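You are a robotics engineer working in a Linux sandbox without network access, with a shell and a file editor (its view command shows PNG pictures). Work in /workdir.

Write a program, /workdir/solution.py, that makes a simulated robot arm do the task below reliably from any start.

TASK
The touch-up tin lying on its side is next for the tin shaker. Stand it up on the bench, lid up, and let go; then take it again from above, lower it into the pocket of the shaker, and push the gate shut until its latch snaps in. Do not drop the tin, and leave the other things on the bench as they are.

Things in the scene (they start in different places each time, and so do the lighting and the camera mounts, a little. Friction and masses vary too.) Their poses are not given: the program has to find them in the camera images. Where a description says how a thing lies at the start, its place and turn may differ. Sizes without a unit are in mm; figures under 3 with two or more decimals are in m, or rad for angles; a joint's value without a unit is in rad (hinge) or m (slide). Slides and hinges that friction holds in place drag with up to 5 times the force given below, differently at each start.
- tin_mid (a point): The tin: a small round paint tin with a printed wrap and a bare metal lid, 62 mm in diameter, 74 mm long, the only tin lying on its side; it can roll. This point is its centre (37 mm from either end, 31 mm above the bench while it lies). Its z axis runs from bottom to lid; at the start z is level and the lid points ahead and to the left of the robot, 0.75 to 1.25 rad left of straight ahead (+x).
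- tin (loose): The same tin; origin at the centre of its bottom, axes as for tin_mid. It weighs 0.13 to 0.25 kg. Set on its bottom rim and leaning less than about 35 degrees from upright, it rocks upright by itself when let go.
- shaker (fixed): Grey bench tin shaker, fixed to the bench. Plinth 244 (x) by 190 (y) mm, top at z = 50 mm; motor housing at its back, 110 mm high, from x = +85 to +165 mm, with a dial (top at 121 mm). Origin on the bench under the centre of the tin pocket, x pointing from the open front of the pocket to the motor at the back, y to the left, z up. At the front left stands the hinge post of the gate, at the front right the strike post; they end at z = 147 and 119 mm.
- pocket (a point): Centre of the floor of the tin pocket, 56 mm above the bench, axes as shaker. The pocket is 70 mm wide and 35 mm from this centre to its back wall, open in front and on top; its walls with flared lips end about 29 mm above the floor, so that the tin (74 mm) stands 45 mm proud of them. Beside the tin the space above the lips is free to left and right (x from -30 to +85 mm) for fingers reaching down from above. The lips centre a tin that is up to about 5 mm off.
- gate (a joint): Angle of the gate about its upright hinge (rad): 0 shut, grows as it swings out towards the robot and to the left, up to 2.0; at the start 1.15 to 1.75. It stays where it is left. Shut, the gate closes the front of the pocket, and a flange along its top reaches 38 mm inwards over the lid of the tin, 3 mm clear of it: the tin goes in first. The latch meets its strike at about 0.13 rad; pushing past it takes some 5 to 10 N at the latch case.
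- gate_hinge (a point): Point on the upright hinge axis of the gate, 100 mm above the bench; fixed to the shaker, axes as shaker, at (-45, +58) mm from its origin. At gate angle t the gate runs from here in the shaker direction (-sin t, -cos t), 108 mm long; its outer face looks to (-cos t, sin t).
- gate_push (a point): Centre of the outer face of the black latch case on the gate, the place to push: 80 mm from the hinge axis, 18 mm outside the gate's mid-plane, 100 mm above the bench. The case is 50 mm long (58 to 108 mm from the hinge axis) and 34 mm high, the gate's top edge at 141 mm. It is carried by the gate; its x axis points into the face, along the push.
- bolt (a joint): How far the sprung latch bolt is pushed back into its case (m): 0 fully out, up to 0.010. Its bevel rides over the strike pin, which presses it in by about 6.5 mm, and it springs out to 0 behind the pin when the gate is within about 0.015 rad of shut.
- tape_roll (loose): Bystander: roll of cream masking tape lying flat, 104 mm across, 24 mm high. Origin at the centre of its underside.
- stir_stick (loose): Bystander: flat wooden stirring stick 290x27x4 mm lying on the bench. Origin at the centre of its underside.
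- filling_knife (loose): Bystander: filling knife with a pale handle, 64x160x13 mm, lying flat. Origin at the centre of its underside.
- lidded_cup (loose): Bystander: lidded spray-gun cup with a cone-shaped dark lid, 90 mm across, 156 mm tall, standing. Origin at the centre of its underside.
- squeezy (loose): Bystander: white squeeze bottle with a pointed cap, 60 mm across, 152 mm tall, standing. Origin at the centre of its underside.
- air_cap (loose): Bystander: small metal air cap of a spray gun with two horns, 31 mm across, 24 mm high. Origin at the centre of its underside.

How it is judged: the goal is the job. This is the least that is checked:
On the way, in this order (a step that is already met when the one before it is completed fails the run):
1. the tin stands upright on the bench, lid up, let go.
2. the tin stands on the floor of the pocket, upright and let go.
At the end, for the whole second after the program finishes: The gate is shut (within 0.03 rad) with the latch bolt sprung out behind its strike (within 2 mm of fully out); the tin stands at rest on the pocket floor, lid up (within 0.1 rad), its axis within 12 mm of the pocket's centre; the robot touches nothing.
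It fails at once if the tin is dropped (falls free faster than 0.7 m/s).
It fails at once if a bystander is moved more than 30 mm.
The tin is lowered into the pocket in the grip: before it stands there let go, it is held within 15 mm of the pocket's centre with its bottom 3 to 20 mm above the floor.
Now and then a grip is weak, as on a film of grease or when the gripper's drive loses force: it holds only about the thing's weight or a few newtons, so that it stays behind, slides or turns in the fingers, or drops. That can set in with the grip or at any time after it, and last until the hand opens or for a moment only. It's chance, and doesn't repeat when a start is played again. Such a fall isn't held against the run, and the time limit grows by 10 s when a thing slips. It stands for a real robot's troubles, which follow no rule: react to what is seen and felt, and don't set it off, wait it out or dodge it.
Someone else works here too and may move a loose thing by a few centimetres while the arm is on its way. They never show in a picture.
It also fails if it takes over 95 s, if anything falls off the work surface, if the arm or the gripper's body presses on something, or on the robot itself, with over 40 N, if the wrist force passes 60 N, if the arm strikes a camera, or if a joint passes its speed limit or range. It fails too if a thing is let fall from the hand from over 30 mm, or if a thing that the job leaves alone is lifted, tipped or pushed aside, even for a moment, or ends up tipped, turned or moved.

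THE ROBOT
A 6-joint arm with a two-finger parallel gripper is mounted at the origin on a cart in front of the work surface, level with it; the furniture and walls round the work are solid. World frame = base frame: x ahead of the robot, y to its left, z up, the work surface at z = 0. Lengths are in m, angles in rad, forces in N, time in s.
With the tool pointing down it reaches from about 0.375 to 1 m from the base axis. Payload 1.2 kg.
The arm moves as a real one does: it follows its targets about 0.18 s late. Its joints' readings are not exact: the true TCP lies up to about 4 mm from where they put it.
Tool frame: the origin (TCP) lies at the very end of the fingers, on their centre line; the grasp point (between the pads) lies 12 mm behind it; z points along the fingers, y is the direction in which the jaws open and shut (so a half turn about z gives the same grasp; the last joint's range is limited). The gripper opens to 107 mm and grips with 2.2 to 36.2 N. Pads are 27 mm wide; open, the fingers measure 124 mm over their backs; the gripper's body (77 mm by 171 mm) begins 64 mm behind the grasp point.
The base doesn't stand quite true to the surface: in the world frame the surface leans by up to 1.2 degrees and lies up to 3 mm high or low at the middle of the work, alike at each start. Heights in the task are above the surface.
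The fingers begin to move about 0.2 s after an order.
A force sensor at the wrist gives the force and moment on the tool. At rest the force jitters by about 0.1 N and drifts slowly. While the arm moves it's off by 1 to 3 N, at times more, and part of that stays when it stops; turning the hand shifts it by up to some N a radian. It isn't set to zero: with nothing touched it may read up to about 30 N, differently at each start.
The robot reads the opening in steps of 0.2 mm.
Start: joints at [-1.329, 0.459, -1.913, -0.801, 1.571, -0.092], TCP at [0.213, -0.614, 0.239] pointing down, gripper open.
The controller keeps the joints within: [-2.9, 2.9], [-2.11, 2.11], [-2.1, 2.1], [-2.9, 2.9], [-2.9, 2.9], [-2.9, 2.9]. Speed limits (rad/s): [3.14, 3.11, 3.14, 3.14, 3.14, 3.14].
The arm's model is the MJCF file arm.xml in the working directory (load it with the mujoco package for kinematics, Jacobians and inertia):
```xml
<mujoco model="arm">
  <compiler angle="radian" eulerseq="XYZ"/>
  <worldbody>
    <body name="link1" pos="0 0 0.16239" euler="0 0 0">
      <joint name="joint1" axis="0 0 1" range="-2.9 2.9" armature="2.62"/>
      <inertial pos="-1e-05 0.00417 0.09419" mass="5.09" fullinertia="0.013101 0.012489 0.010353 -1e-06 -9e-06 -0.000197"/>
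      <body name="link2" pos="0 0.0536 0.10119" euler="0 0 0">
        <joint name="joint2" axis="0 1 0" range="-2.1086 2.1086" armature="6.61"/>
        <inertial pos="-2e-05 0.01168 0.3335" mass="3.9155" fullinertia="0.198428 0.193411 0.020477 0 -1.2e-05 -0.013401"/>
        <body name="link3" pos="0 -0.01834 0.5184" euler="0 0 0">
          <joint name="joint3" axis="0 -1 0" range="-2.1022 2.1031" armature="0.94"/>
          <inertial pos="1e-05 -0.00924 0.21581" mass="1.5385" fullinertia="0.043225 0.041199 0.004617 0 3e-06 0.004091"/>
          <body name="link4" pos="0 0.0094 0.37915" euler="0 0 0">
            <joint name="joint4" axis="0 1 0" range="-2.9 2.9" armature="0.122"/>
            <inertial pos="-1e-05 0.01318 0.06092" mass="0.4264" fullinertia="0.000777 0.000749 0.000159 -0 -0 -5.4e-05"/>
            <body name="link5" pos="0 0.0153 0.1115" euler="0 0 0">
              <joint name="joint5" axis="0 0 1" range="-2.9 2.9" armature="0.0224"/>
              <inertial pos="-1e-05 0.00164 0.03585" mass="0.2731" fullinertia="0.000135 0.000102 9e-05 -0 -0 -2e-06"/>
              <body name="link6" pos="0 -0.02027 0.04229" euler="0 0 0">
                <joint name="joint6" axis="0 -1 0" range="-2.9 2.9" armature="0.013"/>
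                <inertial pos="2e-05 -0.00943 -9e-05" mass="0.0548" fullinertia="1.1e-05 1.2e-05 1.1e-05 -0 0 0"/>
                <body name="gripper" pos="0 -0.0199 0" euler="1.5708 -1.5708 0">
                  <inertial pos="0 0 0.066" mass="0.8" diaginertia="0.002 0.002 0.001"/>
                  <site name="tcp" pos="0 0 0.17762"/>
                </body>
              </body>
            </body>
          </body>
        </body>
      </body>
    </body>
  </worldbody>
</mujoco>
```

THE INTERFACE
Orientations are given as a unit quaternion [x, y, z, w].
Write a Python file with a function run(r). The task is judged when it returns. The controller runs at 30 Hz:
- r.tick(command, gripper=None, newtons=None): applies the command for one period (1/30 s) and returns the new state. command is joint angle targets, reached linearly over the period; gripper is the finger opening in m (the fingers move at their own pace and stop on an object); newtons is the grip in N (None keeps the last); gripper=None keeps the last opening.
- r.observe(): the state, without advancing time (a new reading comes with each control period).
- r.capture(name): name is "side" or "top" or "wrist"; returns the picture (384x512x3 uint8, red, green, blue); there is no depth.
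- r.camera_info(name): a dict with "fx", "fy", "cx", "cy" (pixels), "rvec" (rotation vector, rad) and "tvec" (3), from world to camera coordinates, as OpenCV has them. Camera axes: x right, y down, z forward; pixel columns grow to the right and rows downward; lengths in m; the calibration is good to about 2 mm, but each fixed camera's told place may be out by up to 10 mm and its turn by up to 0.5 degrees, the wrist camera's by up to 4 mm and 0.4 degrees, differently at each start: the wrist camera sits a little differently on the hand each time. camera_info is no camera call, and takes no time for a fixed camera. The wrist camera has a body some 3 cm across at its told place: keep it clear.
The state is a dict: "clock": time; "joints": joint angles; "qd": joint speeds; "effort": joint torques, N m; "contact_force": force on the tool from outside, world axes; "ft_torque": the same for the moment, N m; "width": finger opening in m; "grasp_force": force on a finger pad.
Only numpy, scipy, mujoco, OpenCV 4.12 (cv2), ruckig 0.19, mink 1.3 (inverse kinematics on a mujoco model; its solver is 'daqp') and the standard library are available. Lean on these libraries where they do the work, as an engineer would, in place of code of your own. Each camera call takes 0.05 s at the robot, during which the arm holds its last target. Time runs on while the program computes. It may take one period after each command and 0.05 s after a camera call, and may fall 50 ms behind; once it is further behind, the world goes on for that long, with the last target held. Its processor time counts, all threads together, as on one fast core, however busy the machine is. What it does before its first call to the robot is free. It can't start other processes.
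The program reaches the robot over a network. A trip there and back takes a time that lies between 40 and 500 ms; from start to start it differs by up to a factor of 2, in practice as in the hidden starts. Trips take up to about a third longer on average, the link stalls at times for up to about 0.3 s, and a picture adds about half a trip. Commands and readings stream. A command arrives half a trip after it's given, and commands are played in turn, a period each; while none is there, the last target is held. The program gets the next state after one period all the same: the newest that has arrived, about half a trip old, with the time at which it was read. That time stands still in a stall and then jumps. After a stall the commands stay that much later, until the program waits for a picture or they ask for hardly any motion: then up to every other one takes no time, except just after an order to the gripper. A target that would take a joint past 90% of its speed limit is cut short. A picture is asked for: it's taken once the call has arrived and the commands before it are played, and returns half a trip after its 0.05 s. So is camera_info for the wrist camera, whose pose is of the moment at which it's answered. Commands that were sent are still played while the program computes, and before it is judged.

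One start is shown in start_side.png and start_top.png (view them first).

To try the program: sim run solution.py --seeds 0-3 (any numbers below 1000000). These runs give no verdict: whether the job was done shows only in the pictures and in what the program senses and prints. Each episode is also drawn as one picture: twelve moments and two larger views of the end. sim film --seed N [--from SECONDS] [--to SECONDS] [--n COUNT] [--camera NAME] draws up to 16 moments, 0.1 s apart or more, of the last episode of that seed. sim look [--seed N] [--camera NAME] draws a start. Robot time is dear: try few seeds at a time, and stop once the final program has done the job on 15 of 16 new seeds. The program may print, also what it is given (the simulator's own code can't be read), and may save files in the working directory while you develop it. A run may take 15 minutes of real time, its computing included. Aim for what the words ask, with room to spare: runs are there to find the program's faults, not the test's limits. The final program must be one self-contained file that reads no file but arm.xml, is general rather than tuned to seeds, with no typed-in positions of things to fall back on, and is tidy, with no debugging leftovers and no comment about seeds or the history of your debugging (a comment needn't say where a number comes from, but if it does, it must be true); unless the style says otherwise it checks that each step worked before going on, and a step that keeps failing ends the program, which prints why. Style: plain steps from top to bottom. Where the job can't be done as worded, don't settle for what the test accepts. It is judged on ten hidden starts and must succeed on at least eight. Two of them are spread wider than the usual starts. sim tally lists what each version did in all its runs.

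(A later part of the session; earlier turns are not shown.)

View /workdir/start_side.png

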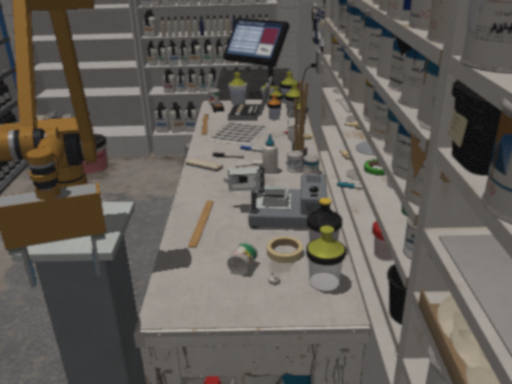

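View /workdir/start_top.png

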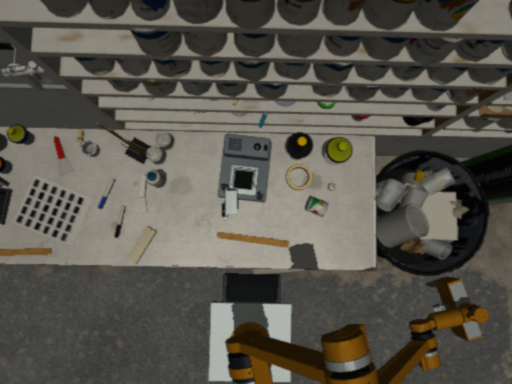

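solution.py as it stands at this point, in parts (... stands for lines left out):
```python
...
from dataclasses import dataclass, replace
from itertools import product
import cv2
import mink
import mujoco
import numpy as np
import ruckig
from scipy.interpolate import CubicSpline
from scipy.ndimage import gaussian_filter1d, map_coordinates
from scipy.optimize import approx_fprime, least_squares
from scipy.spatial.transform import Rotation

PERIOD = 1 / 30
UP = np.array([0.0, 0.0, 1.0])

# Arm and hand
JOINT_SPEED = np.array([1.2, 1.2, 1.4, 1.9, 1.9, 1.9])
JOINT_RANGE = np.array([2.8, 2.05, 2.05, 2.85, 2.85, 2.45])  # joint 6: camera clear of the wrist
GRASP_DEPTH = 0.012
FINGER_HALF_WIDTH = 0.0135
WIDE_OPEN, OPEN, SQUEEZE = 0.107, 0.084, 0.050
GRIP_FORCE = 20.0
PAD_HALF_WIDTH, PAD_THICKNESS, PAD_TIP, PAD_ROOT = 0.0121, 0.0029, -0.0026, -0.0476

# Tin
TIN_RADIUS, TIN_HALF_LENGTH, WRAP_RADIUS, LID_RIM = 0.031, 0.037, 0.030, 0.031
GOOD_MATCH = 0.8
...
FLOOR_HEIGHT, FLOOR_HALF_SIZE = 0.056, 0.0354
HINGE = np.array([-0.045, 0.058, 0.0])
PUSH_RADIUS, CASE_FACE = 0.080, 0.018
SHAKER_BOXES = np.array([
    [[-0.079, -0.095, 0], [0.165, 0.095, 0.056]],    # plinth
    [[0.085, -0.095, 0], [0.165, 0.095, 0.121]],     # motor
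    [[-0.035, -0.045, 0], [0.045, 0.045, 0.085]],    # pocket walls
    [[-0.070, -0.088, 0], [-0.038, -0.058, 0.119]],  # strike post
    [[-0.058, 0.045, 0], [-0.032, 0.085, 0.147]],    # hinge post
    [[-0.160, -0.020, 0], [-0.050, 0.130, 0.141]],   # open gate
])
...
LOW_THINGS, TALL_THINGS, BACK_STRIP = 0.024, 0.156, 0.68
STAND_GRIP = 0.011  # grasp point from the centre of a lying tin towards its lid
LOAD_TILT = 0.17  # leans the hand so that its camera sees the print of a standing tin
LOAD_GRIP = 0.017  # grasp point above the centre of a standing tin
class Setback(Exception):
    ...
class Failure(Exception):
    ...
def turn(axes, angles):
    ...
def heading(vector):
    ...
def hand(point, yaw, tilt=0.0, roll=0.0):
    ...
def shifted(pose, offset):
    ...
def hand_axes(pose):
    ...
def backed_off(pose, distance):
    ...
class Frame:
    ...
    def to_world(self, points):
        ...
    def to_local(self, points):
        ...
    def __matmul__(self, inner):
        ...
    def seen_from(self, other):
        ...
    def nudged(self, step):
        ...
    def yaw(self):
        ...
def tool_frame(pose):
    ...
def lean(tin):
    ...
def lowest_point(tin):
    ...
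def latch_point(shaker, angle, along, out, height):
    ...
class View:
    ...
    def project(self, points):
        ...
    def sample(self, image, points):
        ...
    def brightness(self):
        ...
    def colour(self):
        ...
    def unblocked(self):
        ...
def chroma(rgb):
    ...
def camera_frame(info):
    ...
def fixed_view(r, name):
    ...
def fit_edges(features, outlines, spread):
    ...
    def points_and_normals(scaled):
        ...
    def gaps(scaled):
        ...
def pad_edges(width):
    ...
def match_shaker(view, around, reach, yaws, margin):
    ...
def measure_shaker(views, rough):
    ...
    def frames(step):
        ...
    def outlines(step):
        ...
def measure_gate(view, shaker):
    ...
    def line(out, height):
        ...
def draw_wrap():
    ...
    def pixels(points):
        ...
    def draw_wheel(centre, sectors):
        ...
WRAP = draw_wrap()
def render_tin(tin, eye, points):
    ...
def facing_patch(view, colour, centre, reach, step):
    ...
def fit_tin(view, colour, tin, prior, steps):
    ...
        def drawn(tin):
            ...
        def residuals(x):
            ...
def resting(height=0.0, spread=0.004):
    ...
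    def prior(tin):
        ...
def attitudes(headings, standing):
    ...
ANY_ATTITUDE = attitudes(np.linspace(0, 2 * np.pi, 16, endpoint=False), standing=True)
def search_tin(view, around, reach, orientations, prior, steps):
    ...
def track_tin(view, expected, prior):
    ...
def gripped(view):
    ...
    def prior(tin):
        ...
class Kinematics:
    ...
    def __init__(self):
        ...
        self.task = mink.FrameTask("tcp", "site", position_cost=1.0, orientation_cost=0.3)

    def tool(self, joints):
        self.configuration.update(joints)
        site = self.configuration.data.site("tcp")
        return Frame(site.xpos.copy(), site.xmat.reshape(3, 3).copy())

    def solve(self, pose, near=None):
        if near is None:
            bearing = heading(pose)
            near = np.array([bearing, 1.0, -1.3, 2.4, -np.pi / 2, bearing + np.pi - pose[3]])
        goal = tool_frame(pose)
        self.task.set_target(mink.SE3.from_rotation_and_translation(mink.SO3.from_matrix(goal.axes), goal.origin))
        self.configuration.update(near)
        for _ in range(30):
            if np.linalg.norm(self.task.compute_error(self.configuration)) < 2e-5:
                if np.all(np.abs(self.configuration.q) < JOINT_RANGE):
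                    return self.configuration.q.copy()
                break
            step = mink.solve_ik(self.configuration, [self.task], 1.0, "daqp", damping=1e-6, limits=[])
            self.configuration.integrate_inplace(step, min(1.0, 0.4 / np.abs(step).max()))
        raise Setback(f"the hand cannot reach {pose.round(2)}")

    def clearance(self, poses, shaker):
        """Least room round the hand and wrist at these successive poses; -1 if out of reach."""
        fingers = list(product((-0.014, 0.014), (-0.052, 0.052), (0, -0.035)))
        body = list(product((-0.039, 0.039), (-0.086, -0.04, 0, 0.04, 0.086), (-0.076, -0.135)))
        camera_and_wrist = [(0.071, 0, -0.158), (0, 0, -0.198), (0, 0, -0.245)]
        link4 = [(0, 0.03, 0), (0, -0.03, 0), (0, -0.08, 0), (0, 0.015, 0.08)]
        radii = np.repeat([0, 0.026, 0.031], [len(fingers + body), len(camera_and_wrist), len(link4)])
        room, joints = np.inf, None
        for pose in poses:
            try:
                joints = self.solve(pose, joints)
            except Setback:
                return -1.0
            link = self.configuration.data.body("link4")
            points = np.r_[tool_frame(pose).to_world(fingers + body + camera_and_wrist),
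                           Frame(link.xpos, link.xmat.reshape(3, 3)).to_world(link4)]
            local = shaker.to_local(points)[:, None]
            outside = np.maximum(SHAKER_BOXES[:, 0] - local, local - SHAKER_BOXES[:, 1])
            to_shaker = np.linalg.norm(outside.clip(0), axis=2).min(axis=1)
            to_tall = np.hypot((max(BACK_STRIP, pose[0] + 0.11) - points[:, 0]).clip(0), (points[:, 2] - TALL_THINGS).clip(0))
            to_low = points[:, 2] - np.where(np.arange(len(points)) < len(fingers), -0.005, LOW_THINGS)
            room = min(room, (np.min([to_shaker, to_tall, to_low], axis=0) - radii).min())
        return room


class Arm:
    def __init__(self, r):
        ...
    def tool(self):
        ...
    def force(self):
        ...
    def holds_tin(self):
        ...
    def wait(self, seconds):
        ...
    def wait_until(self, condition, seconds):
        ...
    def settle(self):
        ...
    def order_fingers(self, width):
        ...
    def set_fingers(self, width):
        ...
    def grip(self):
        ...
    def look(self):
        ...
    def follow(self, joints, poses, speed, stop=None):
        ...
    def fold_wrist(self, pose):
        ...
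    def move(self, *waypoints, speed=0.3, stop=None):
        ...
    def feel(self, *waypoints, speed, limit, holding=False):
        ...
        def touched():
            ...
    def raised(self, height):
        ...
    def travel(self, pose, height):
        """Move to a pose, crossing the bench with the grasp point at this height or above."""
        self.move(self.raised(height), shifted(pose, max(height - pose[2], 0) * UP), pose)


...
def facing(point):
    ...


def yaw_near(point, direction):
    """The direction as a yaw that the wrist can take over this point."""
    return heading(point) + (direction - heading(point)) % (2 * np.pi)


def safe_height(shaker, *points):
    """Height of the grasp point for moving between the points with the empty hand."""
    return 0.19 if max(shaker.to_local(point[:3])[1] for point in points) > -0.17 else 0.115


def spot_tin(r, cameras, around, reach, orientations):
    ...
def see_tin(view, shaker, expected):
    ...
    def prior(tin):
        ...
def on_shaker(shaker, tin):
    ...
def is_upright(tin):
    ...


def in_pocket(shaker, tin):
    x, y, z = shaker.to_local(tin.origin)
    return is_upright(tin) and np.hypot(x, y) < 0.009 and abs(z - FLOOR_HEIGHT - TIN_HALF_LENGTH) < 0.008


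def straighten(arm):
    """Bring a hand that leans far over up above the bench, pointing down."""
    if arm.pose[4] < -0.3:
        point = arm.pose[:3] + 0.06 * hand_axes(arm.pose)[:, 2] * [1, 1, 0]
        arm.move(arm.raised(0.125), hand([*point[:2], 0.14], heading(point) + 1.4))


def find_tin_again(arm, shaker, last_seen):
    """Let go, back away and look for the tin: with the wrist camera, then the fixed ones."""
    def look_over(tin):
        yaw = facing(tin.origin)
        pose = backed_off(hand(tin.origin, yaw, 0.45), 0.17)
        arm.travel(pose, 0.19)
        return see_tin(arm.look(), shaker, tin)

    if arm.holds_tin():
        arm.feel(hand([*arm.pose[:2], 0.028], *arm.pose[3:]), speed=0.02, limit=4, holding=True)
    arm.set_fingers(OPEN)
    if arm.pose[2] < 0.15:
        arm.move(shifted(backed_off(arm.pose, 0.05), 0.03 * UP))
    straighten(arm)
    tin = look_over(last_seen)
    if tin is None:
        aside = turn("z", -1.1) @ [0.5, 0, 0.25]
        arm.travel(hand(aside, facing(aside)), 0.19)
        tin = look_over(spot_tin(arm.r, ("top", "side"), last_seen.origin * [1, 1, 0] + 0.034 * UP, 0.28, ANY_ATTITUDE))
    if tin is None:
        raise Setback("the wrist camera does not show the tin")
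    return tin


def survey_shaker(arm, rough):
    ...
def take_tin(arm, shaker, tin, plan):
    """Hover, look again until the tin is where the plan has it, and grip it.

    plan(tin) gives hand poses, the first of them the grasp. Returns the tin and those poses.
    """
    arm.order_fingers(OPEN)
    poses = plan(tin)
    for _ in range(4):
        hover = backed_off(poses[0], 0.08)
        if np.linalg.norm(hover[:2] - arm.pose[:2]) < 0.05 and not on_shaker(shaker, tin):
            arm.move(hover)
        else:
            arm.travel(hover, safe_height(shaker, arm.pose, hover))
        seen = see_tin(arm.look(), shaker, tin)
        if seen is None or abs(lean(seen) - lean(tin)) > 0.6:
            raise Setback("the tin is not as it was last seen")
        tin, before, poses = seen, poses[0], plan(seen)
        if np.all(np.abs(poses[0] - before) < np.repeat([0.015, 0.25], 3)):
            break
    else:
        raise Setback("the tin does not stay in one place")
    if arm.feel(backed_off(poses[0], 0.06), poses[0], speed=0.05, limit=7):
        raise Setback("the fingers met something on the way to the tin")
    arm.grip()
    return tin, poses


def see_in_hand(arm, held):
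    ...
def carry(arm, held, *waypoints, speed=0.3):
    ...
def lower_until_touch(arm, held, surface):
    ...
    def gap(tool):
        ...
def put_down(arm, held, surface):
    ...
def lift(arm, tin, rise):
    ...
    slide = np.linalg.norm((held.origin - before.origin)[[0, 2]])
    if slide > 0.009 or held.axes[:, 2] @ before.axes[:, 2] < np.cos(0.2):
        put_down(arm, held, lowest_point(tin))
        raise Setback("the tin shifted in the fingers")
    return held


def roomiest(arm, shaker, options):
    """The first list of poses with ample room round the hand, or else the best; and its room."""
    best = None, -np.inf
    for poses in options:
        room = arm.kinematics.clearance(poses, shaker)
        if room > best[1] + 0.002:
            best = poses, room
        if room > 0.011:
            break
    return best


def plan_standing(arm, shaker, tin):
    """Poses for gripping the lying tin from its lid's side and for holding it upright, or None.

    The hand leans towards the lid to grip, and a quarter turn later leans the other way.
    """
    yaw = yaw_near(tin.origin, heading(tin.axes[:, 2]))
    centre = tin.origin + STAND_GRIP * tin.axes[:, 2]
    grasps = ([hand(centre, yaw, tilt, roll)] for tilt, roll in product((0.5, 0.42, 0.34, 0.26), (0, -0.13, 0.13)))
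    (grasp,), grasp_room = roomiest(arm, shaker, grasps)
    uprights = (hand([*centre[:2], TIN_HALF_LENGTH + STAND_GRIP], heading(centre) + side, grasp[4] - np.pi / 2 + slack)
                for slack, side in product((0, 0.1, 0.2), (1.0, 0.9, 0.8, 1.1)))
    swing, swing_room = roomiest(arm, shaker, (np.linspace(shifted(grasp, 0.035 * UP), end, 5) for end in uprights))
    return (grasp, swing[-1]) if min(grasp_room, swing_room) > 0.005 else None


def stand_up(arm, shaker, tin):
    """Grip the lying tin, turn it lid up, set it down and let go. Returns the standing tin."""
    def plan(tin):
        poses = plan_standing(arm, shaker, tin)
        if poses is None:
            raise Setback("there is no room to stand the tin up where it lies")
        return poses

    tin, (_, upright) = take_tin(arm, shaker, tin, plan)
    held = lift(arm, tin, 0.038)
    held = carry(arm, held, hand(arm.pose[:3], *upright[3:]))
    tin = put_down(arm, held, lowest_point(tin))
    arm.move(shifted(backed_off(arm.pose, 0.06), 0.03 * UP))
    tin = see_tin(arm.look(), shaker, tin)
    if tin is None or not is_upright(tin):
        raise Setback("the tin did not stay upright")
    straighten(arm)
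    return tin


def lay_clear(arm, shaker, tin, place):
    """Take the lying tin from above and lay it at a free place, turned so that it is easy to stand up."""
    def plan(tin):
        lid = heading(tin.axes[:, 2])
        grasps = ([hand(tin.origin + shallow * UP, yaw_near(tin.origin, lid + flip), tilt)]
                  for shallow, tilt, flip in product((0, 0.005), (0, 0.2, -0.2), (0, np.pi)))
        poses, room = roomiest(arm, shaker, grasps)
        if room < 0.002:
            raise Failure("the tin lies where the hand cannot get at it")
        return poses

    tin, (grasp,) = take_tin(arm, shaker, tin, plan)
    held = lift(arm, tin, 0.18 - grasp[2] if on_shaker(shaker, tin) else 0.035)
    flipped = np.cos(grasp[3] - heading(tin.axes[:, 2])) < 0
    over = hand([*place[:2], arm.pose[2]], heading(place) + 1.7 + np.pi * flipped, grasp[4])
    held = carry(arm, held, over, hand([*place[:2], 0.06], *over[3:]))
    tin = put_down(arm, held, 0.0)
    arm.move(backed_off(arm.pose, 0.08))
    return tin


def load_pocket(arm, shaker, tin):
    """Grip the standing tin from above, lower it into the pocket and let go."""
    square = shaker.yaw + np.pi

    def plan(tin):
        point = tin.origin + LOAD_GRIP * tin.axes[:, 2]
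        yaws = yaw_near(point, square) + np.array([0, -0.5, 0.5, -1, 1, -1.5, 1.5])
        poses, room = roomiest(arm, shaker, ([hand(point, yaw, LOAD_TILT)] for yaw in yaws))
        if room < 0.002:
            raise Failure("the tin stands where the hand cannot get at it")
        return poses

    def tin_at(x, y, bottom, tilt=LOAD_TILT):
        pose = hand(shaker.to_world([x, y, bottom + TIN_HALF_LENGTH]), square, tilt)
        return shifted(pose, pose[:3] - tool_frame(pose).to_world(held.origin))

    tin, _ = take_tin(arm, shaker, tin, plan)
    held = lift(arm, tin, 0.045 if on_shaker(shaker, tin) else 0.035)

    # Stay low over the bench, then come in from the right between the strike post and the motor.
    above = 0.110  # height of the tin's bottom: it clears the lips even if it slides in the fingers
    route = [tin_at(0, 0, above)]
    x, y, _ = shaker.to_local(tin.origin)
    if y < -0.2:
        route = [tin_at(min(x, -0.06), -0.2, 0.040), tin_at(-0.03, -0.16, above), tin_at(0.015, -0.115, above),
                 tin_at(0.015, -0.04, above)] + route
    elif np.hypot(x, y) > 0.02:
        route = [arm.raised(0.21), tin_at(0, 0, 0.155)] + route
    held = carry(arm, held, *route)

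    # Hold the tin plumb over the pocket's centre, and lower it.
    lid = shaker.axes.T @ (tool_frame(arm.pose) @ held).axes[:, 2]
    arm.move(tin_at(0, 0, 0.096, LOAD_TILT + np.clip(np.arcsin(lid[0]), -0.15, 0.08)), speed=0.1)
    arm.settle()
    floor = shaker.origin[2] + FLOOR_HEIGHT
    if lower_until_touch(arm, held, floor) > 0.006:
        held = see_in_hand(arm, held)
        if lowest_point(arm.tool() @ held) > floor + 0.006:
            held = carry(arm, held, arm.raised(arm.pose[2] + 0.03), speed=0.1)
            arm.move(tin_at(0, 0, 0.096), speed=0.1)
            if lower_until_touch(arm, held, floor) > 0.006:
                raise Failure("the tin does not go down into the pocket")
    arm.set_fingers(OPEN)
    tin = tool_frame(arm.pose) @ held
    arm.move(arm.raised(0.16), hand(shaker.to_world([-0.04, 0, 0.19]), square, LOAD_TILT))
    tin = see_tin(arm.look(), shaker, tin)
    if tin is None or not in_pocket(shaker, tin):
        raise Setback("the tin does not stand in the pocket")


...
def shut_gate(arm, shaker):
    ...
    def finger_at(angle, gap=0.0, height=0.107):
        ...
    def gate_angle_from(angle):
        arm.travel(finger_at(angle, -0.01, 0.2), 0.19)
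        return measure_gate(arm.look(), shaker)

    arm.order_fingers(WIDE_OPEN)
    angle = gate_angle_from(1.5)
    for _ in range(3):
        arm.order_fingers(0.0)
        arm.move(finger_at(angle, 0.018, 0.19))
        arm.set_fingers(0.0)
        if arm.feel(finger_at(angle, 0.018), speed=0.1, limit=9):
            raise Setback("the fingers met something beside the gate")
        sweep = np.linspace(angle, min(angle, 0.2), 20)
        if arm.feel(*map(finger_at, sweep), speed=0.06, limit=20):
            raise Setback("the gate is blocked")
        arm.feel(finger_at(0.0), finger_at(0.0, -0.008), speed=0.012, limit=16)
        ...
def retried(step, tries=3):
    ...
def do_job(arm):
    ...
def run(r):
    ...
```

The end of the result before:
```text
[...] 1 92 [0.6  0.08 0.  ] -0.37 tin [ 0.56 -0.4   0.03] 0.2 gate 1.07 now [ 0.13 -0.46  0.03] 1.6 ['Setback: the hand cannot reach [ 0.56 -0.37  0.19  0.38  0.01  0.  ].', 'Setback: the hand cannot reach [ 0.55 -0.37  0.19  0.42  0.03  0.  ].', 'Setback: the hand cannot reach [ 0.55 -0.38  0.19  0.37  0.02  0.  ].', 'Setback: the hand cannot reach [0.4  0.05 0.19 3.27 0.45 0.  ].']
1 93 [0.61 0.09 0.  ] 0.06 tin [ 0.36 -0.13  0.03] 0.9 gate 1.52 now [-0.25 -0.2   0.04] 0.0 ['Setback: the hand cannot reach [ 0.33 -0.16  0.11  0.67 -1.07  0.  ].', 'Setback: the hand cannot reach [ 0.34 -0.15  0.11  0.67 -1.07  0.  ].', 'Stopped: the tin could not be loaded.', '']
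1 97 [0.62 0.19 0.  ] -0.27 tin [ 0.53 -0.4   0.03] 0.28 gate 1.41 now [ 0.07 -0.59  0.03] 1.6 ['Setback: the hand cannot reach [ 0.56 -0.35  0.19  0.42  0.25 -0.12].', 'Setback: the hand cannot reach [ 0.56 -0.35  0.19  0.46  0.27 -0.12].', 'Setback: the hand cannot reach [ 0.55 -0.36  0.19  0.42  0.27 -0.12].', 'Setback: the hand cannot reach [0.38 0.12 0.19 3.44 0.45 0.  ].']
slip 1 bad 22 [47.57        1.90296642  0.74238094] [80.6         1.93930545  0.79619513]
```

```bash
cd /workdir; python - <<'E'
s=open('solution.py').read()
def rep(a,b):
    global s
    assert s.count(a)==1,(a,s.count(a));s=s.replace(a,b)
rep("JOINT_RANGE = np.array([2.8, 2.05, 2.05, 2.85, 2.85, 2.45])  # joint 6: camera clear of the wrist\n",
"JOINT_RANGE = np.array([2.86, 2.07, 2.07, 2.87, 2.87, 2.6])  # joint 6: camera clear of the wrist\nPLANNED_RANGE = JOINT_RANGE - [0.1, 0.1, 0.06, 0.06, 0.04, 0.15]\nNEAREST = 0.44  # distance from the base at which the hand can still turn freely\n")
rep("GRASP_DEPTH = 0.012\n","GRASP_DEPTH = 0.012\nHOVER = 0.08\n")
rep("def solve(self, pose, near=None):","def solve(self, pose, near=None, limits=JOINT_RANGE):")
rep("np.abs(self.configuration.q) < JOINT_RANGE","np.abs(self.configuration.q) < limits")
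rep("self.solve(pose, joints)","self.solve(pose, joints, PLANNED_RANGE)")
rep("hover = backed_off(poses[0], 0.08)","hover = backed_off(poses[0], HOVER)")
rep('''    grasps = ([hand(centre, yaw, tilt, roll)] for tilt, roll in product((0.5, 0.42, 0.34, 0.26), (0, -0.13, 0.13)))
    (grasp,), grasp_room''','''    grasps = (with_hover(hand(centre, yaw, tilt, roll))
              for tilt, roll in product((0.5, 0.42, 0.34, 0.26), (0, -0.13, 0.13)))
    (grasp, _), grasp_room''')
rep("hand([*centre[:2], TIN_HALF_LENGTH + STAND_GRIP], heading","hand(within_reach([*centre[:2], TIN_HALF_LENGTH + STAND_GRIP]), heading")
rep("carry(arm, held, hand(arm.pose[:3], *upright[3:]))","carry(arm, held, shifted(upright, (arm.pose[2] - upright[2]) * UP))")
rep('''        grasps = ([hand(tin.origin + shallow * UP, yaw_near(tin.origin, lid + flip), tilt)]
                  for shallow, tilt, flip in product((0, 0.005), (0, 0.2, -0.2), (0, np.pi)))''',
'''        grasps = (with_hover(hand(tin.origin + 0.003 * UP, yaw_near(tin.origin, lid + flip), tilt, roll))
                  for roll, tilt, flip in product((0, 0.2, -0.2), (0, 0.25, -0.25, 0.5, -0.5), (0, np.pi)))''')
rep("tin, (grasp,) = take_tin","tin, (grasp, _) = take_tin")
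rep("([hand(point, yaw, LOAD_TILT)] for yaw in yaws)","(with_hover(hand(point, yaw, LOAD_TILT)) for yaw in yaws)")
rep("arm.move(backed_off(arm.pose, 0.08))","arm.move(backed_off(arm.pose, HOVER))")
rep("tin_at(min(x, -0.06), -0.2, 0.040)","tin_at(np.clip(x, -0.12, -0.06), -0.2, 0.040)")
a=s.index("def roomiest");b=s.index("def plan_standing");room=s[a:b];s=s[:a]+s[b:]
rep("def safe_height",'''def within_reach(point):
    """The point, moved out from the base if it is too close for the hand to turn freely."""
    scale = max(1, NEAREST / np.hypot(*point[:2]))
    return np.multiply(point, [scale, scale, 1])


def with_hover(grasp):
    return [grasp, backed_off(grasp, HOVER)]


'''+room+"def safe_height")
rep('''        yaw = facing(tin.origin)
        pose = backed_off(hand(tin.origin, yaw, 0.45), 0.17)
        arm.travel(pose, 0.19)
''','''        looks = ([backed_off(hand(within_reach(tin.origin), facing(tin.origin) - aside, tilt), 0.175)]
                 for tilt, aside in product((0.45, 0.25), (0, 0.7, 1.4)))
        (pose,), _ = roomiest(arm, shaker, looks)
        arm.travel(pose, 0.19)
''')
rep("hand([*point[:2], 0.14], heading(point) + 1.4)","hand(within_reach([*point[:2], 0.14]), heading(point) + 1.4)")
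open('solution.py','w').write(s)
E
OMP_NUM_THREADS=1 python mock.py 200 | cut -c1-330
```

```text
0 31 [0.58 0.13 0.  ] -0.07 tin [ 0.51 -0.4   0.03] 0.28 gate 1.86 now [-0.03 -0.54  0.03] 1.6 ['Setback: the hand cannot reach [ 0.54 -0.37  0.19  0.31  0.26 -0.13].', 'Setback: the hand cannot reach [ 0.54 -0.37  0.19  0.32  0.26 -0.13].', 'Stopped: the tin could not be loaded.', '']
0 88 [0.63 0.14 0.  ] 0.08 tin [ 0.51 -0.37  0.03] 0.48 gate 1.2 now [-0.17 -0.5   0.03] 1.6 ['Setback: the hand cannot reach [ 0.54 -0.34  0.19  0.52  0.42 -0.13].', 'Setback: the hand cannot reach [ 0.54 -0.34  0.18  0.5   0.42 -0.13].', 'Setback: the hand cannot reach [ 0.54 -0.34  0.19  0.51  0.42 -0.13].', 'Stopped: the tin
0 179 [0.65 0.18 0.  ] -0.31 tin [ 0.53 -0.37  0.03] 0.71 gate 1.87 now [-0.   -0.    0.09] 0.0 ['Setback: the hand cannot reach [ 0.59  0.33  0.19  1.55 -0.    0.  ].', 'Done: the tin stands in the pocket and the gate is latched.', '']
slip 0 bad 3 [44.19033333  1.90124608  0.74950771] [54.9         1.92692265  0.81676828]
1 2 [0.64 0.04 0.  ] 0.02 tin [ 0.52 -0.37  0.03] 0.29 gate 1.28 now [-0.13 -0.4   0.03] 1.6 ['Setback: the hand cannot reach [ 0.55 -0.34  0.19  0.32  0.26 -0.13].', 'Setback: the hand cannot reach [ 0.55 -0.35  0.18  0.3   0.26 -0.13].', 'Stopped: the tin could not be loaded.', '']
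1 6 [0.6  0.08 0.  ] 0.29 tin [ 0.5  -0.23  0.03] 0.73 gate 1.33 now [ 0.01 -0.11  0.04] 0.0 ['Setback: the tin slipped out of the fingers.', 'Stopped: the tin stands where the hand cannot get at it.', '']
1 25 [0.59 0.08 0.  ] -0.4 tin [ 0.4  -0.14  0.03] 1.46 gate 1.0 now [-0.07 -0.27  0.03] 1.6 ['Setback: the tin slipped out of the fingers.', 'Setback: the hand cannot reach [ 0.39 -0.09  0.17  2.75  0.46  0.  ].', 'Setback: the hand cannot reach [ 0.39 -0.05  0.18  2.66  0.46  0.  ].', 'Setback: the hand cannot reach [ 0.39 -0.
1 49 [0.61 0.13 0.  ] 0.06 tin [ 0.35 -0.18  0.03] 1.79 gate 1.56 now [-0.23 -0.31  0.03] 1.6 ['Setback: the fingers did not close on the tin.', 'Setback: the hand cannot reach [ 0.36 -0.15  0.18  2.4   0.46  0.  ].', 'Setback: the hand cannot reach [ 0.37 -0.11  0.18  2.4   0.46 -0.  ].', 'Setback: the hand cannot reach [ 0.38 
1 63 [0.59 0.11 0.  ] -0.26 tin [ 0.39 -0.3   0.03] 0.66 gate 1.94 now [-0.02 -0.15  0.03] 1.6 ['Setback: the tin slipped out of the fingers.', 'Stopped: the tin lies where the hand cannot get at it.', '']
1 71 [0.64 0.13 0.  ] -0.26 tin [ 0.36 -0.26  0.03] 0.52 gate 1.5 now [-0.16 -0.44  0.03] 1.6 ['Setback: the tin slipped out of the fingers.', 'Setback: the hand cannot reach [ 0.35 -0.21  0.17  2.37  0.47  0.  ].', 'Setback: the hand cannot reach [ 0.35 -0.16  0.18  2.29  0.46  0.  ].', 'Setback: the hand cannot reach [ 0.37 -0
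1 90 [0.62 0.09 0.  ] 0.09 tin [ 0.38 -0.21  0.03] 1.57 gate 1.65 now [-0.25 -0.28  0.03] 1.6 ['Setback: the fingers did not close on the tin.', 'Setback: the hand cannot reach [ 0.36 -0.16  0.17  2.29  0.44 -0.04].', 'Setback: the hand cannot reach [ 0.36 -0.13  0.19  2.43  0.44 -0.04].', 'Setback: the hand cannot reach [ 0.37 
1 92 [0.6  0.08 0.  ] -0.37 tin [ 0.56 -0.4   0.03] 0.2 gate 1.07 now [ 0.13 -0.46  0.03] 1.6 ['Setback: the hand cannot reach [ 0.56 -0.38  0.19  0.29  0.01  0.  ].', 'Setback: the hand cannot reach [ 0.55 -0.39  0.19  0.31  0.01  0.  ].', 'Setback: the hand cannot reach [ 0.55 -0.39  0.19  0.3   0.01  0.  ].', 'Setback: the ha
1 111 [0.62 0.13 0.  ] 0.14 tin [ 0.38 -0.18  0.03] 1.75 gate 1.16 now [-0.26 -0.28  0.03] 1.6 ['Setback: the tin slipped out of the fingers.', 'Setback: the hand cannot reach [ 0.38 -0.13  0.18  2.55  0.46  0.  ].', 'Setback: the hand cannot reach [ 0.38 -0.1   0.19  2.64  0.46  0.  ].', 'Setback: the hand cannot reach [ 0.38 -
1 126 [0.58 0.19 0.  ] -0.31 tin [ 0.37 -0.17  0.03] 1.7 gate 1.89 now [-0.08 -0.4   0.03] 1.6 ['Setback: the tin slipped out of the fingers.', 'Setback: the hand cannot reach [ 0.36 -0.13  0.18  2.37  0.46  0.  ].', 'Setback: the hand cannot reach [ 0.37 -0.09  0.18  2.44  0.46  0.  ].', 'Setback: the hand cannot reach [ 0.38 -
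1 143 [0.62 0.13 0.  ] 0.1 tin [ 0.56 -0.3   0.03] 0.39 gate 1.93 now [-0.14 -0.42  0.07] 1.6 ['Setback: the tin slipped out of the fingers.', 'Setback: the hand cannot reach [ 0.51 -0.31  0.07  1.84 -0.42  0.  ].', 'Stopped: the tin could not be loaded.', '']
1 157 [0.61 0.05 0.  ] -0.17 tin [ 0.57 -0.4   0.03] 1.35 gate 1.82 now [ 0.04 -0.45  0.04] 0.0 ['Setback: the tin slipped out of the fingers.', 'Setback: the hand cannot reach [ 0.58 -0.39  0.15  0.81 -0.   -0.  ].', 'Stopped: the tin could not be loaded.', '']
1 160 [0.6  0.13 0.  ] 0.04 tin [ 0.44 -0.31  0.03] 0.22 gate 1.56 now [-0.01 -0.14  0.03] 1.6 ['Setback: the tin slipped out of the fingers.', 'Stopped: the tin lies where the hand cannot get at it.', '']
1 164 [0.6  0.05 0.  ] -0.28 tin [ 0.58 -0.28  0.03] 0.25 gate 1.34 now [ 0.07 -0.32  0.07] 1.6 ['Setback: the tin slipped out of the fingers.', 'Setback: the hand cannot reach [ 0.57 -0.29  0.07  1.72 -0.34  0.  ].', 'Stopped: the tin could not be loaded.', '']
1 186 [0.65 0.14 0.  ] 0.03 tin [ 0.58 -0.34  0.03] 1.01 gate 1.6 now [-0.01 -0.14  0.03] 1.6 ['Setback: the tin slipped out of the fingers.', 'Stopped: the tin lies where the hand cannot get at it.', '']
1 199 [0.58 0.04 0.  ] -0.02 tin [ 0.59 -0.35  0.03] 0.31 gate 1.58 now [ 0.02 -0.39  0.03] 1.6 ['Setback: the hand cannot reach [ 0.59 -0.34  0.19  0.41  0.01  0.  ].', 'Setback: the hand cannot reach [ 0.59 -0.34  0.19  0.42  0.02  0.  ].', 'Setback: the hand cannot reach [ 0.58 -0.34  0.19  0.41  0.02  0.  ].', 'Setback: the 
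slip 1 bad 16 [52.90016667  1.90290916  0.746537  ] [78.33333333  1.94812054  0.80345131]
```

```bash
cd /workdir; python - <<'E'
s=open('solution.py').read()
def rep(a,b):
    global s
    assert s.count(a)==1,(a,s.count(a));s=s.replace(a,b)
rep('''        self.move(self.raised(height), shifted(pose, max(height - pose[2], 0) * UP), pose)
''','''        start, end = self.raised(height), shifted(pose, max(height - pose[2], 0) * UP)
        try:
            self.move(start, end, pose)
        except Setback:  # too near or too far for the straight way: go round at an easy distance
            start, end = (hand(turn("z", heading(way)) @ [EASY_REACH, 0, way[2]], way[3], 0.1) for way in (start, end))
            self.move(shifted(self.pose, 0.02 * UP), start, end, pose)
''')
rep("NEAREST = 0.44  # distance from the base at which the hand can still turn freely","NEAREST, EASY_REACH = 0.44, 0.52  # distances from the base at which the hand can turn freely")
rep('''    if arm.pose[2] < 0.15:
        arm.move(shifted(backed_off(arm.pose, 0.05), 0.03 * UP))
    straighten(arm)
''','''    withdraw(arm)
''')
a=s.index("def straighten");b=s.index("def find_tin_again")
s=s[:a]+'''def withdraw(arm):
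    """Raise the open hand clear of the tin, and point it down if it leans towards the robot."""
    x, y, z, yaw, tilt, _ = arm.pose
    if tilt < -0.05:
        arm.move(hand([x, y, max(z + 0.02, 0.12)], yaw, 0.8 * tilt + 0.2),
                 hand(within_reach([x, y, max(z, 0.135)]), heading(arm.pose) + 1.4))
    else:
        arm.move(arm.raised(min(z + 0.06, 0.17)))


'''+s[b:]
rep("    straighten(arm)\n","    withdraw(arm)\n")
s=s.replace("0.018, 0.19)","0.018, 0.185)")
open('solution.py','w').write(s)
E
OMP_NUM_THREADS=1 python mock.py 250 | cut -c1-330
```

```text
0 179 [0.65 0.18 0.  ] -0.31 tin [ 0.53 -0.37  0.03] 0.71 gate 1.87 now [-0.   -0.    0.09] 0.0 ['Setback: the hand cannot reach [0.59 0.34 0.18 1.52 0.   0.  ].', 'Done: the tin stands in the pocket and the gate is latched.', '']
0 249 [0.66 0.18 0.  ] -0.37 tin [ 0.56 -0.15  0.03] 0.22 gate 1.9 now [-0.   -0.    0.09] 0.0 ['Setback: the hand cannot reach [ 0.6   0.33  0.19  1.51 -0.    0.  ].', 'Done: the tin stands in the pocket and the gate is latched.', '']
slip 0 bad 2 [44.47546667  1.90119575  0.7496307 ] [54.83333333  1.92692265  0.81676828]
1 6 [0.6  0.08 0.  ] 0.29 tin [ 0.5  -0.23  0.03] 0.73 gate 1.33 now [ 0.01 -0.11  0.04] 0.0 ['Setback: the tin slipped out of the fingers.', 'Stopped: the tin stands where the hand cannot get at it.', '']
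1 63 [0.59 0.11 0.  ] -0.26 tin [ 0.39 -0.3   0.03] 0.66 gate 1.94 now [-0.02 -0.15  0.03] 1.6 ['Setback: the tin slipped out of the fingers.', 'Stopped: the tin lies where the hand cannot get at it.', '']
1 143 [0.62 0.13 0.  ] 0.1 tin [ 0.56 -0.3   0.03] 0.39 gate 1.93 now [-0.14 -0.42  0.07] 1.6 ['Setback: the tin slipped out of the fingers.', 'Setback: the hand cannot reach [ 0.51 -0.31  0.07  1.84 -0.42  0.  ].', 'Stopped: the tin could not be loaded.', '']
1 160 [0.6  0.13 0.  ] 0.04 tin [ 0.44 -0.31  0.03] 0.22 gate 1.56 now [-0.01 -0.14  0.03] 1.6 ['Setback: the tin slipped out of the fingers.', 'Stopped: the tin lies where the hand cannot get at it.', '']
1 164 [0.6  0.05 0.  ] -0.28 tin [ 0.58 -0.28  0.03] 0.25 gate 1.34 now [ 0.07 -0.32  0.07] 1.6 ['Setback: the tin slipped out of the fingers.', 'Setback: the hand cannot reach [ 0.57 -0.29  0.07  1.72 -0.34  0.  ].', 'Stopped: the tin could not be loaded.', '']
1 186 [0.65 0.14 0.  ] 0.03 tin [ 0.58 -0.34  0.03] 1.01 gate 1.6 now [-0.01 -0.14  0.03] 1.6 ['Setback: the tin slipped out of the fingers.', 'Stopped: the tin lies where the hand cannot get at it.', '']
1 241 [0.64 0.09 0.  ] -0.24 tin [ 0.47 -0.39  0.03] 0.96 gate 1.34 now [-0.04 -0.5   0.07] 1.6 ['Setback: the tin slipped out of the fingers.', 'Setback: the hand cannot reach [ 0.47 -0.39  0.07  1.78 -0.36  0.  ].', 'Stopped: the tin could not be loaded.', '']
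slip 1 bad 7 [54.8072      1.90373524  0.74847278] [79.3         1.95040148  0.80564704]
```

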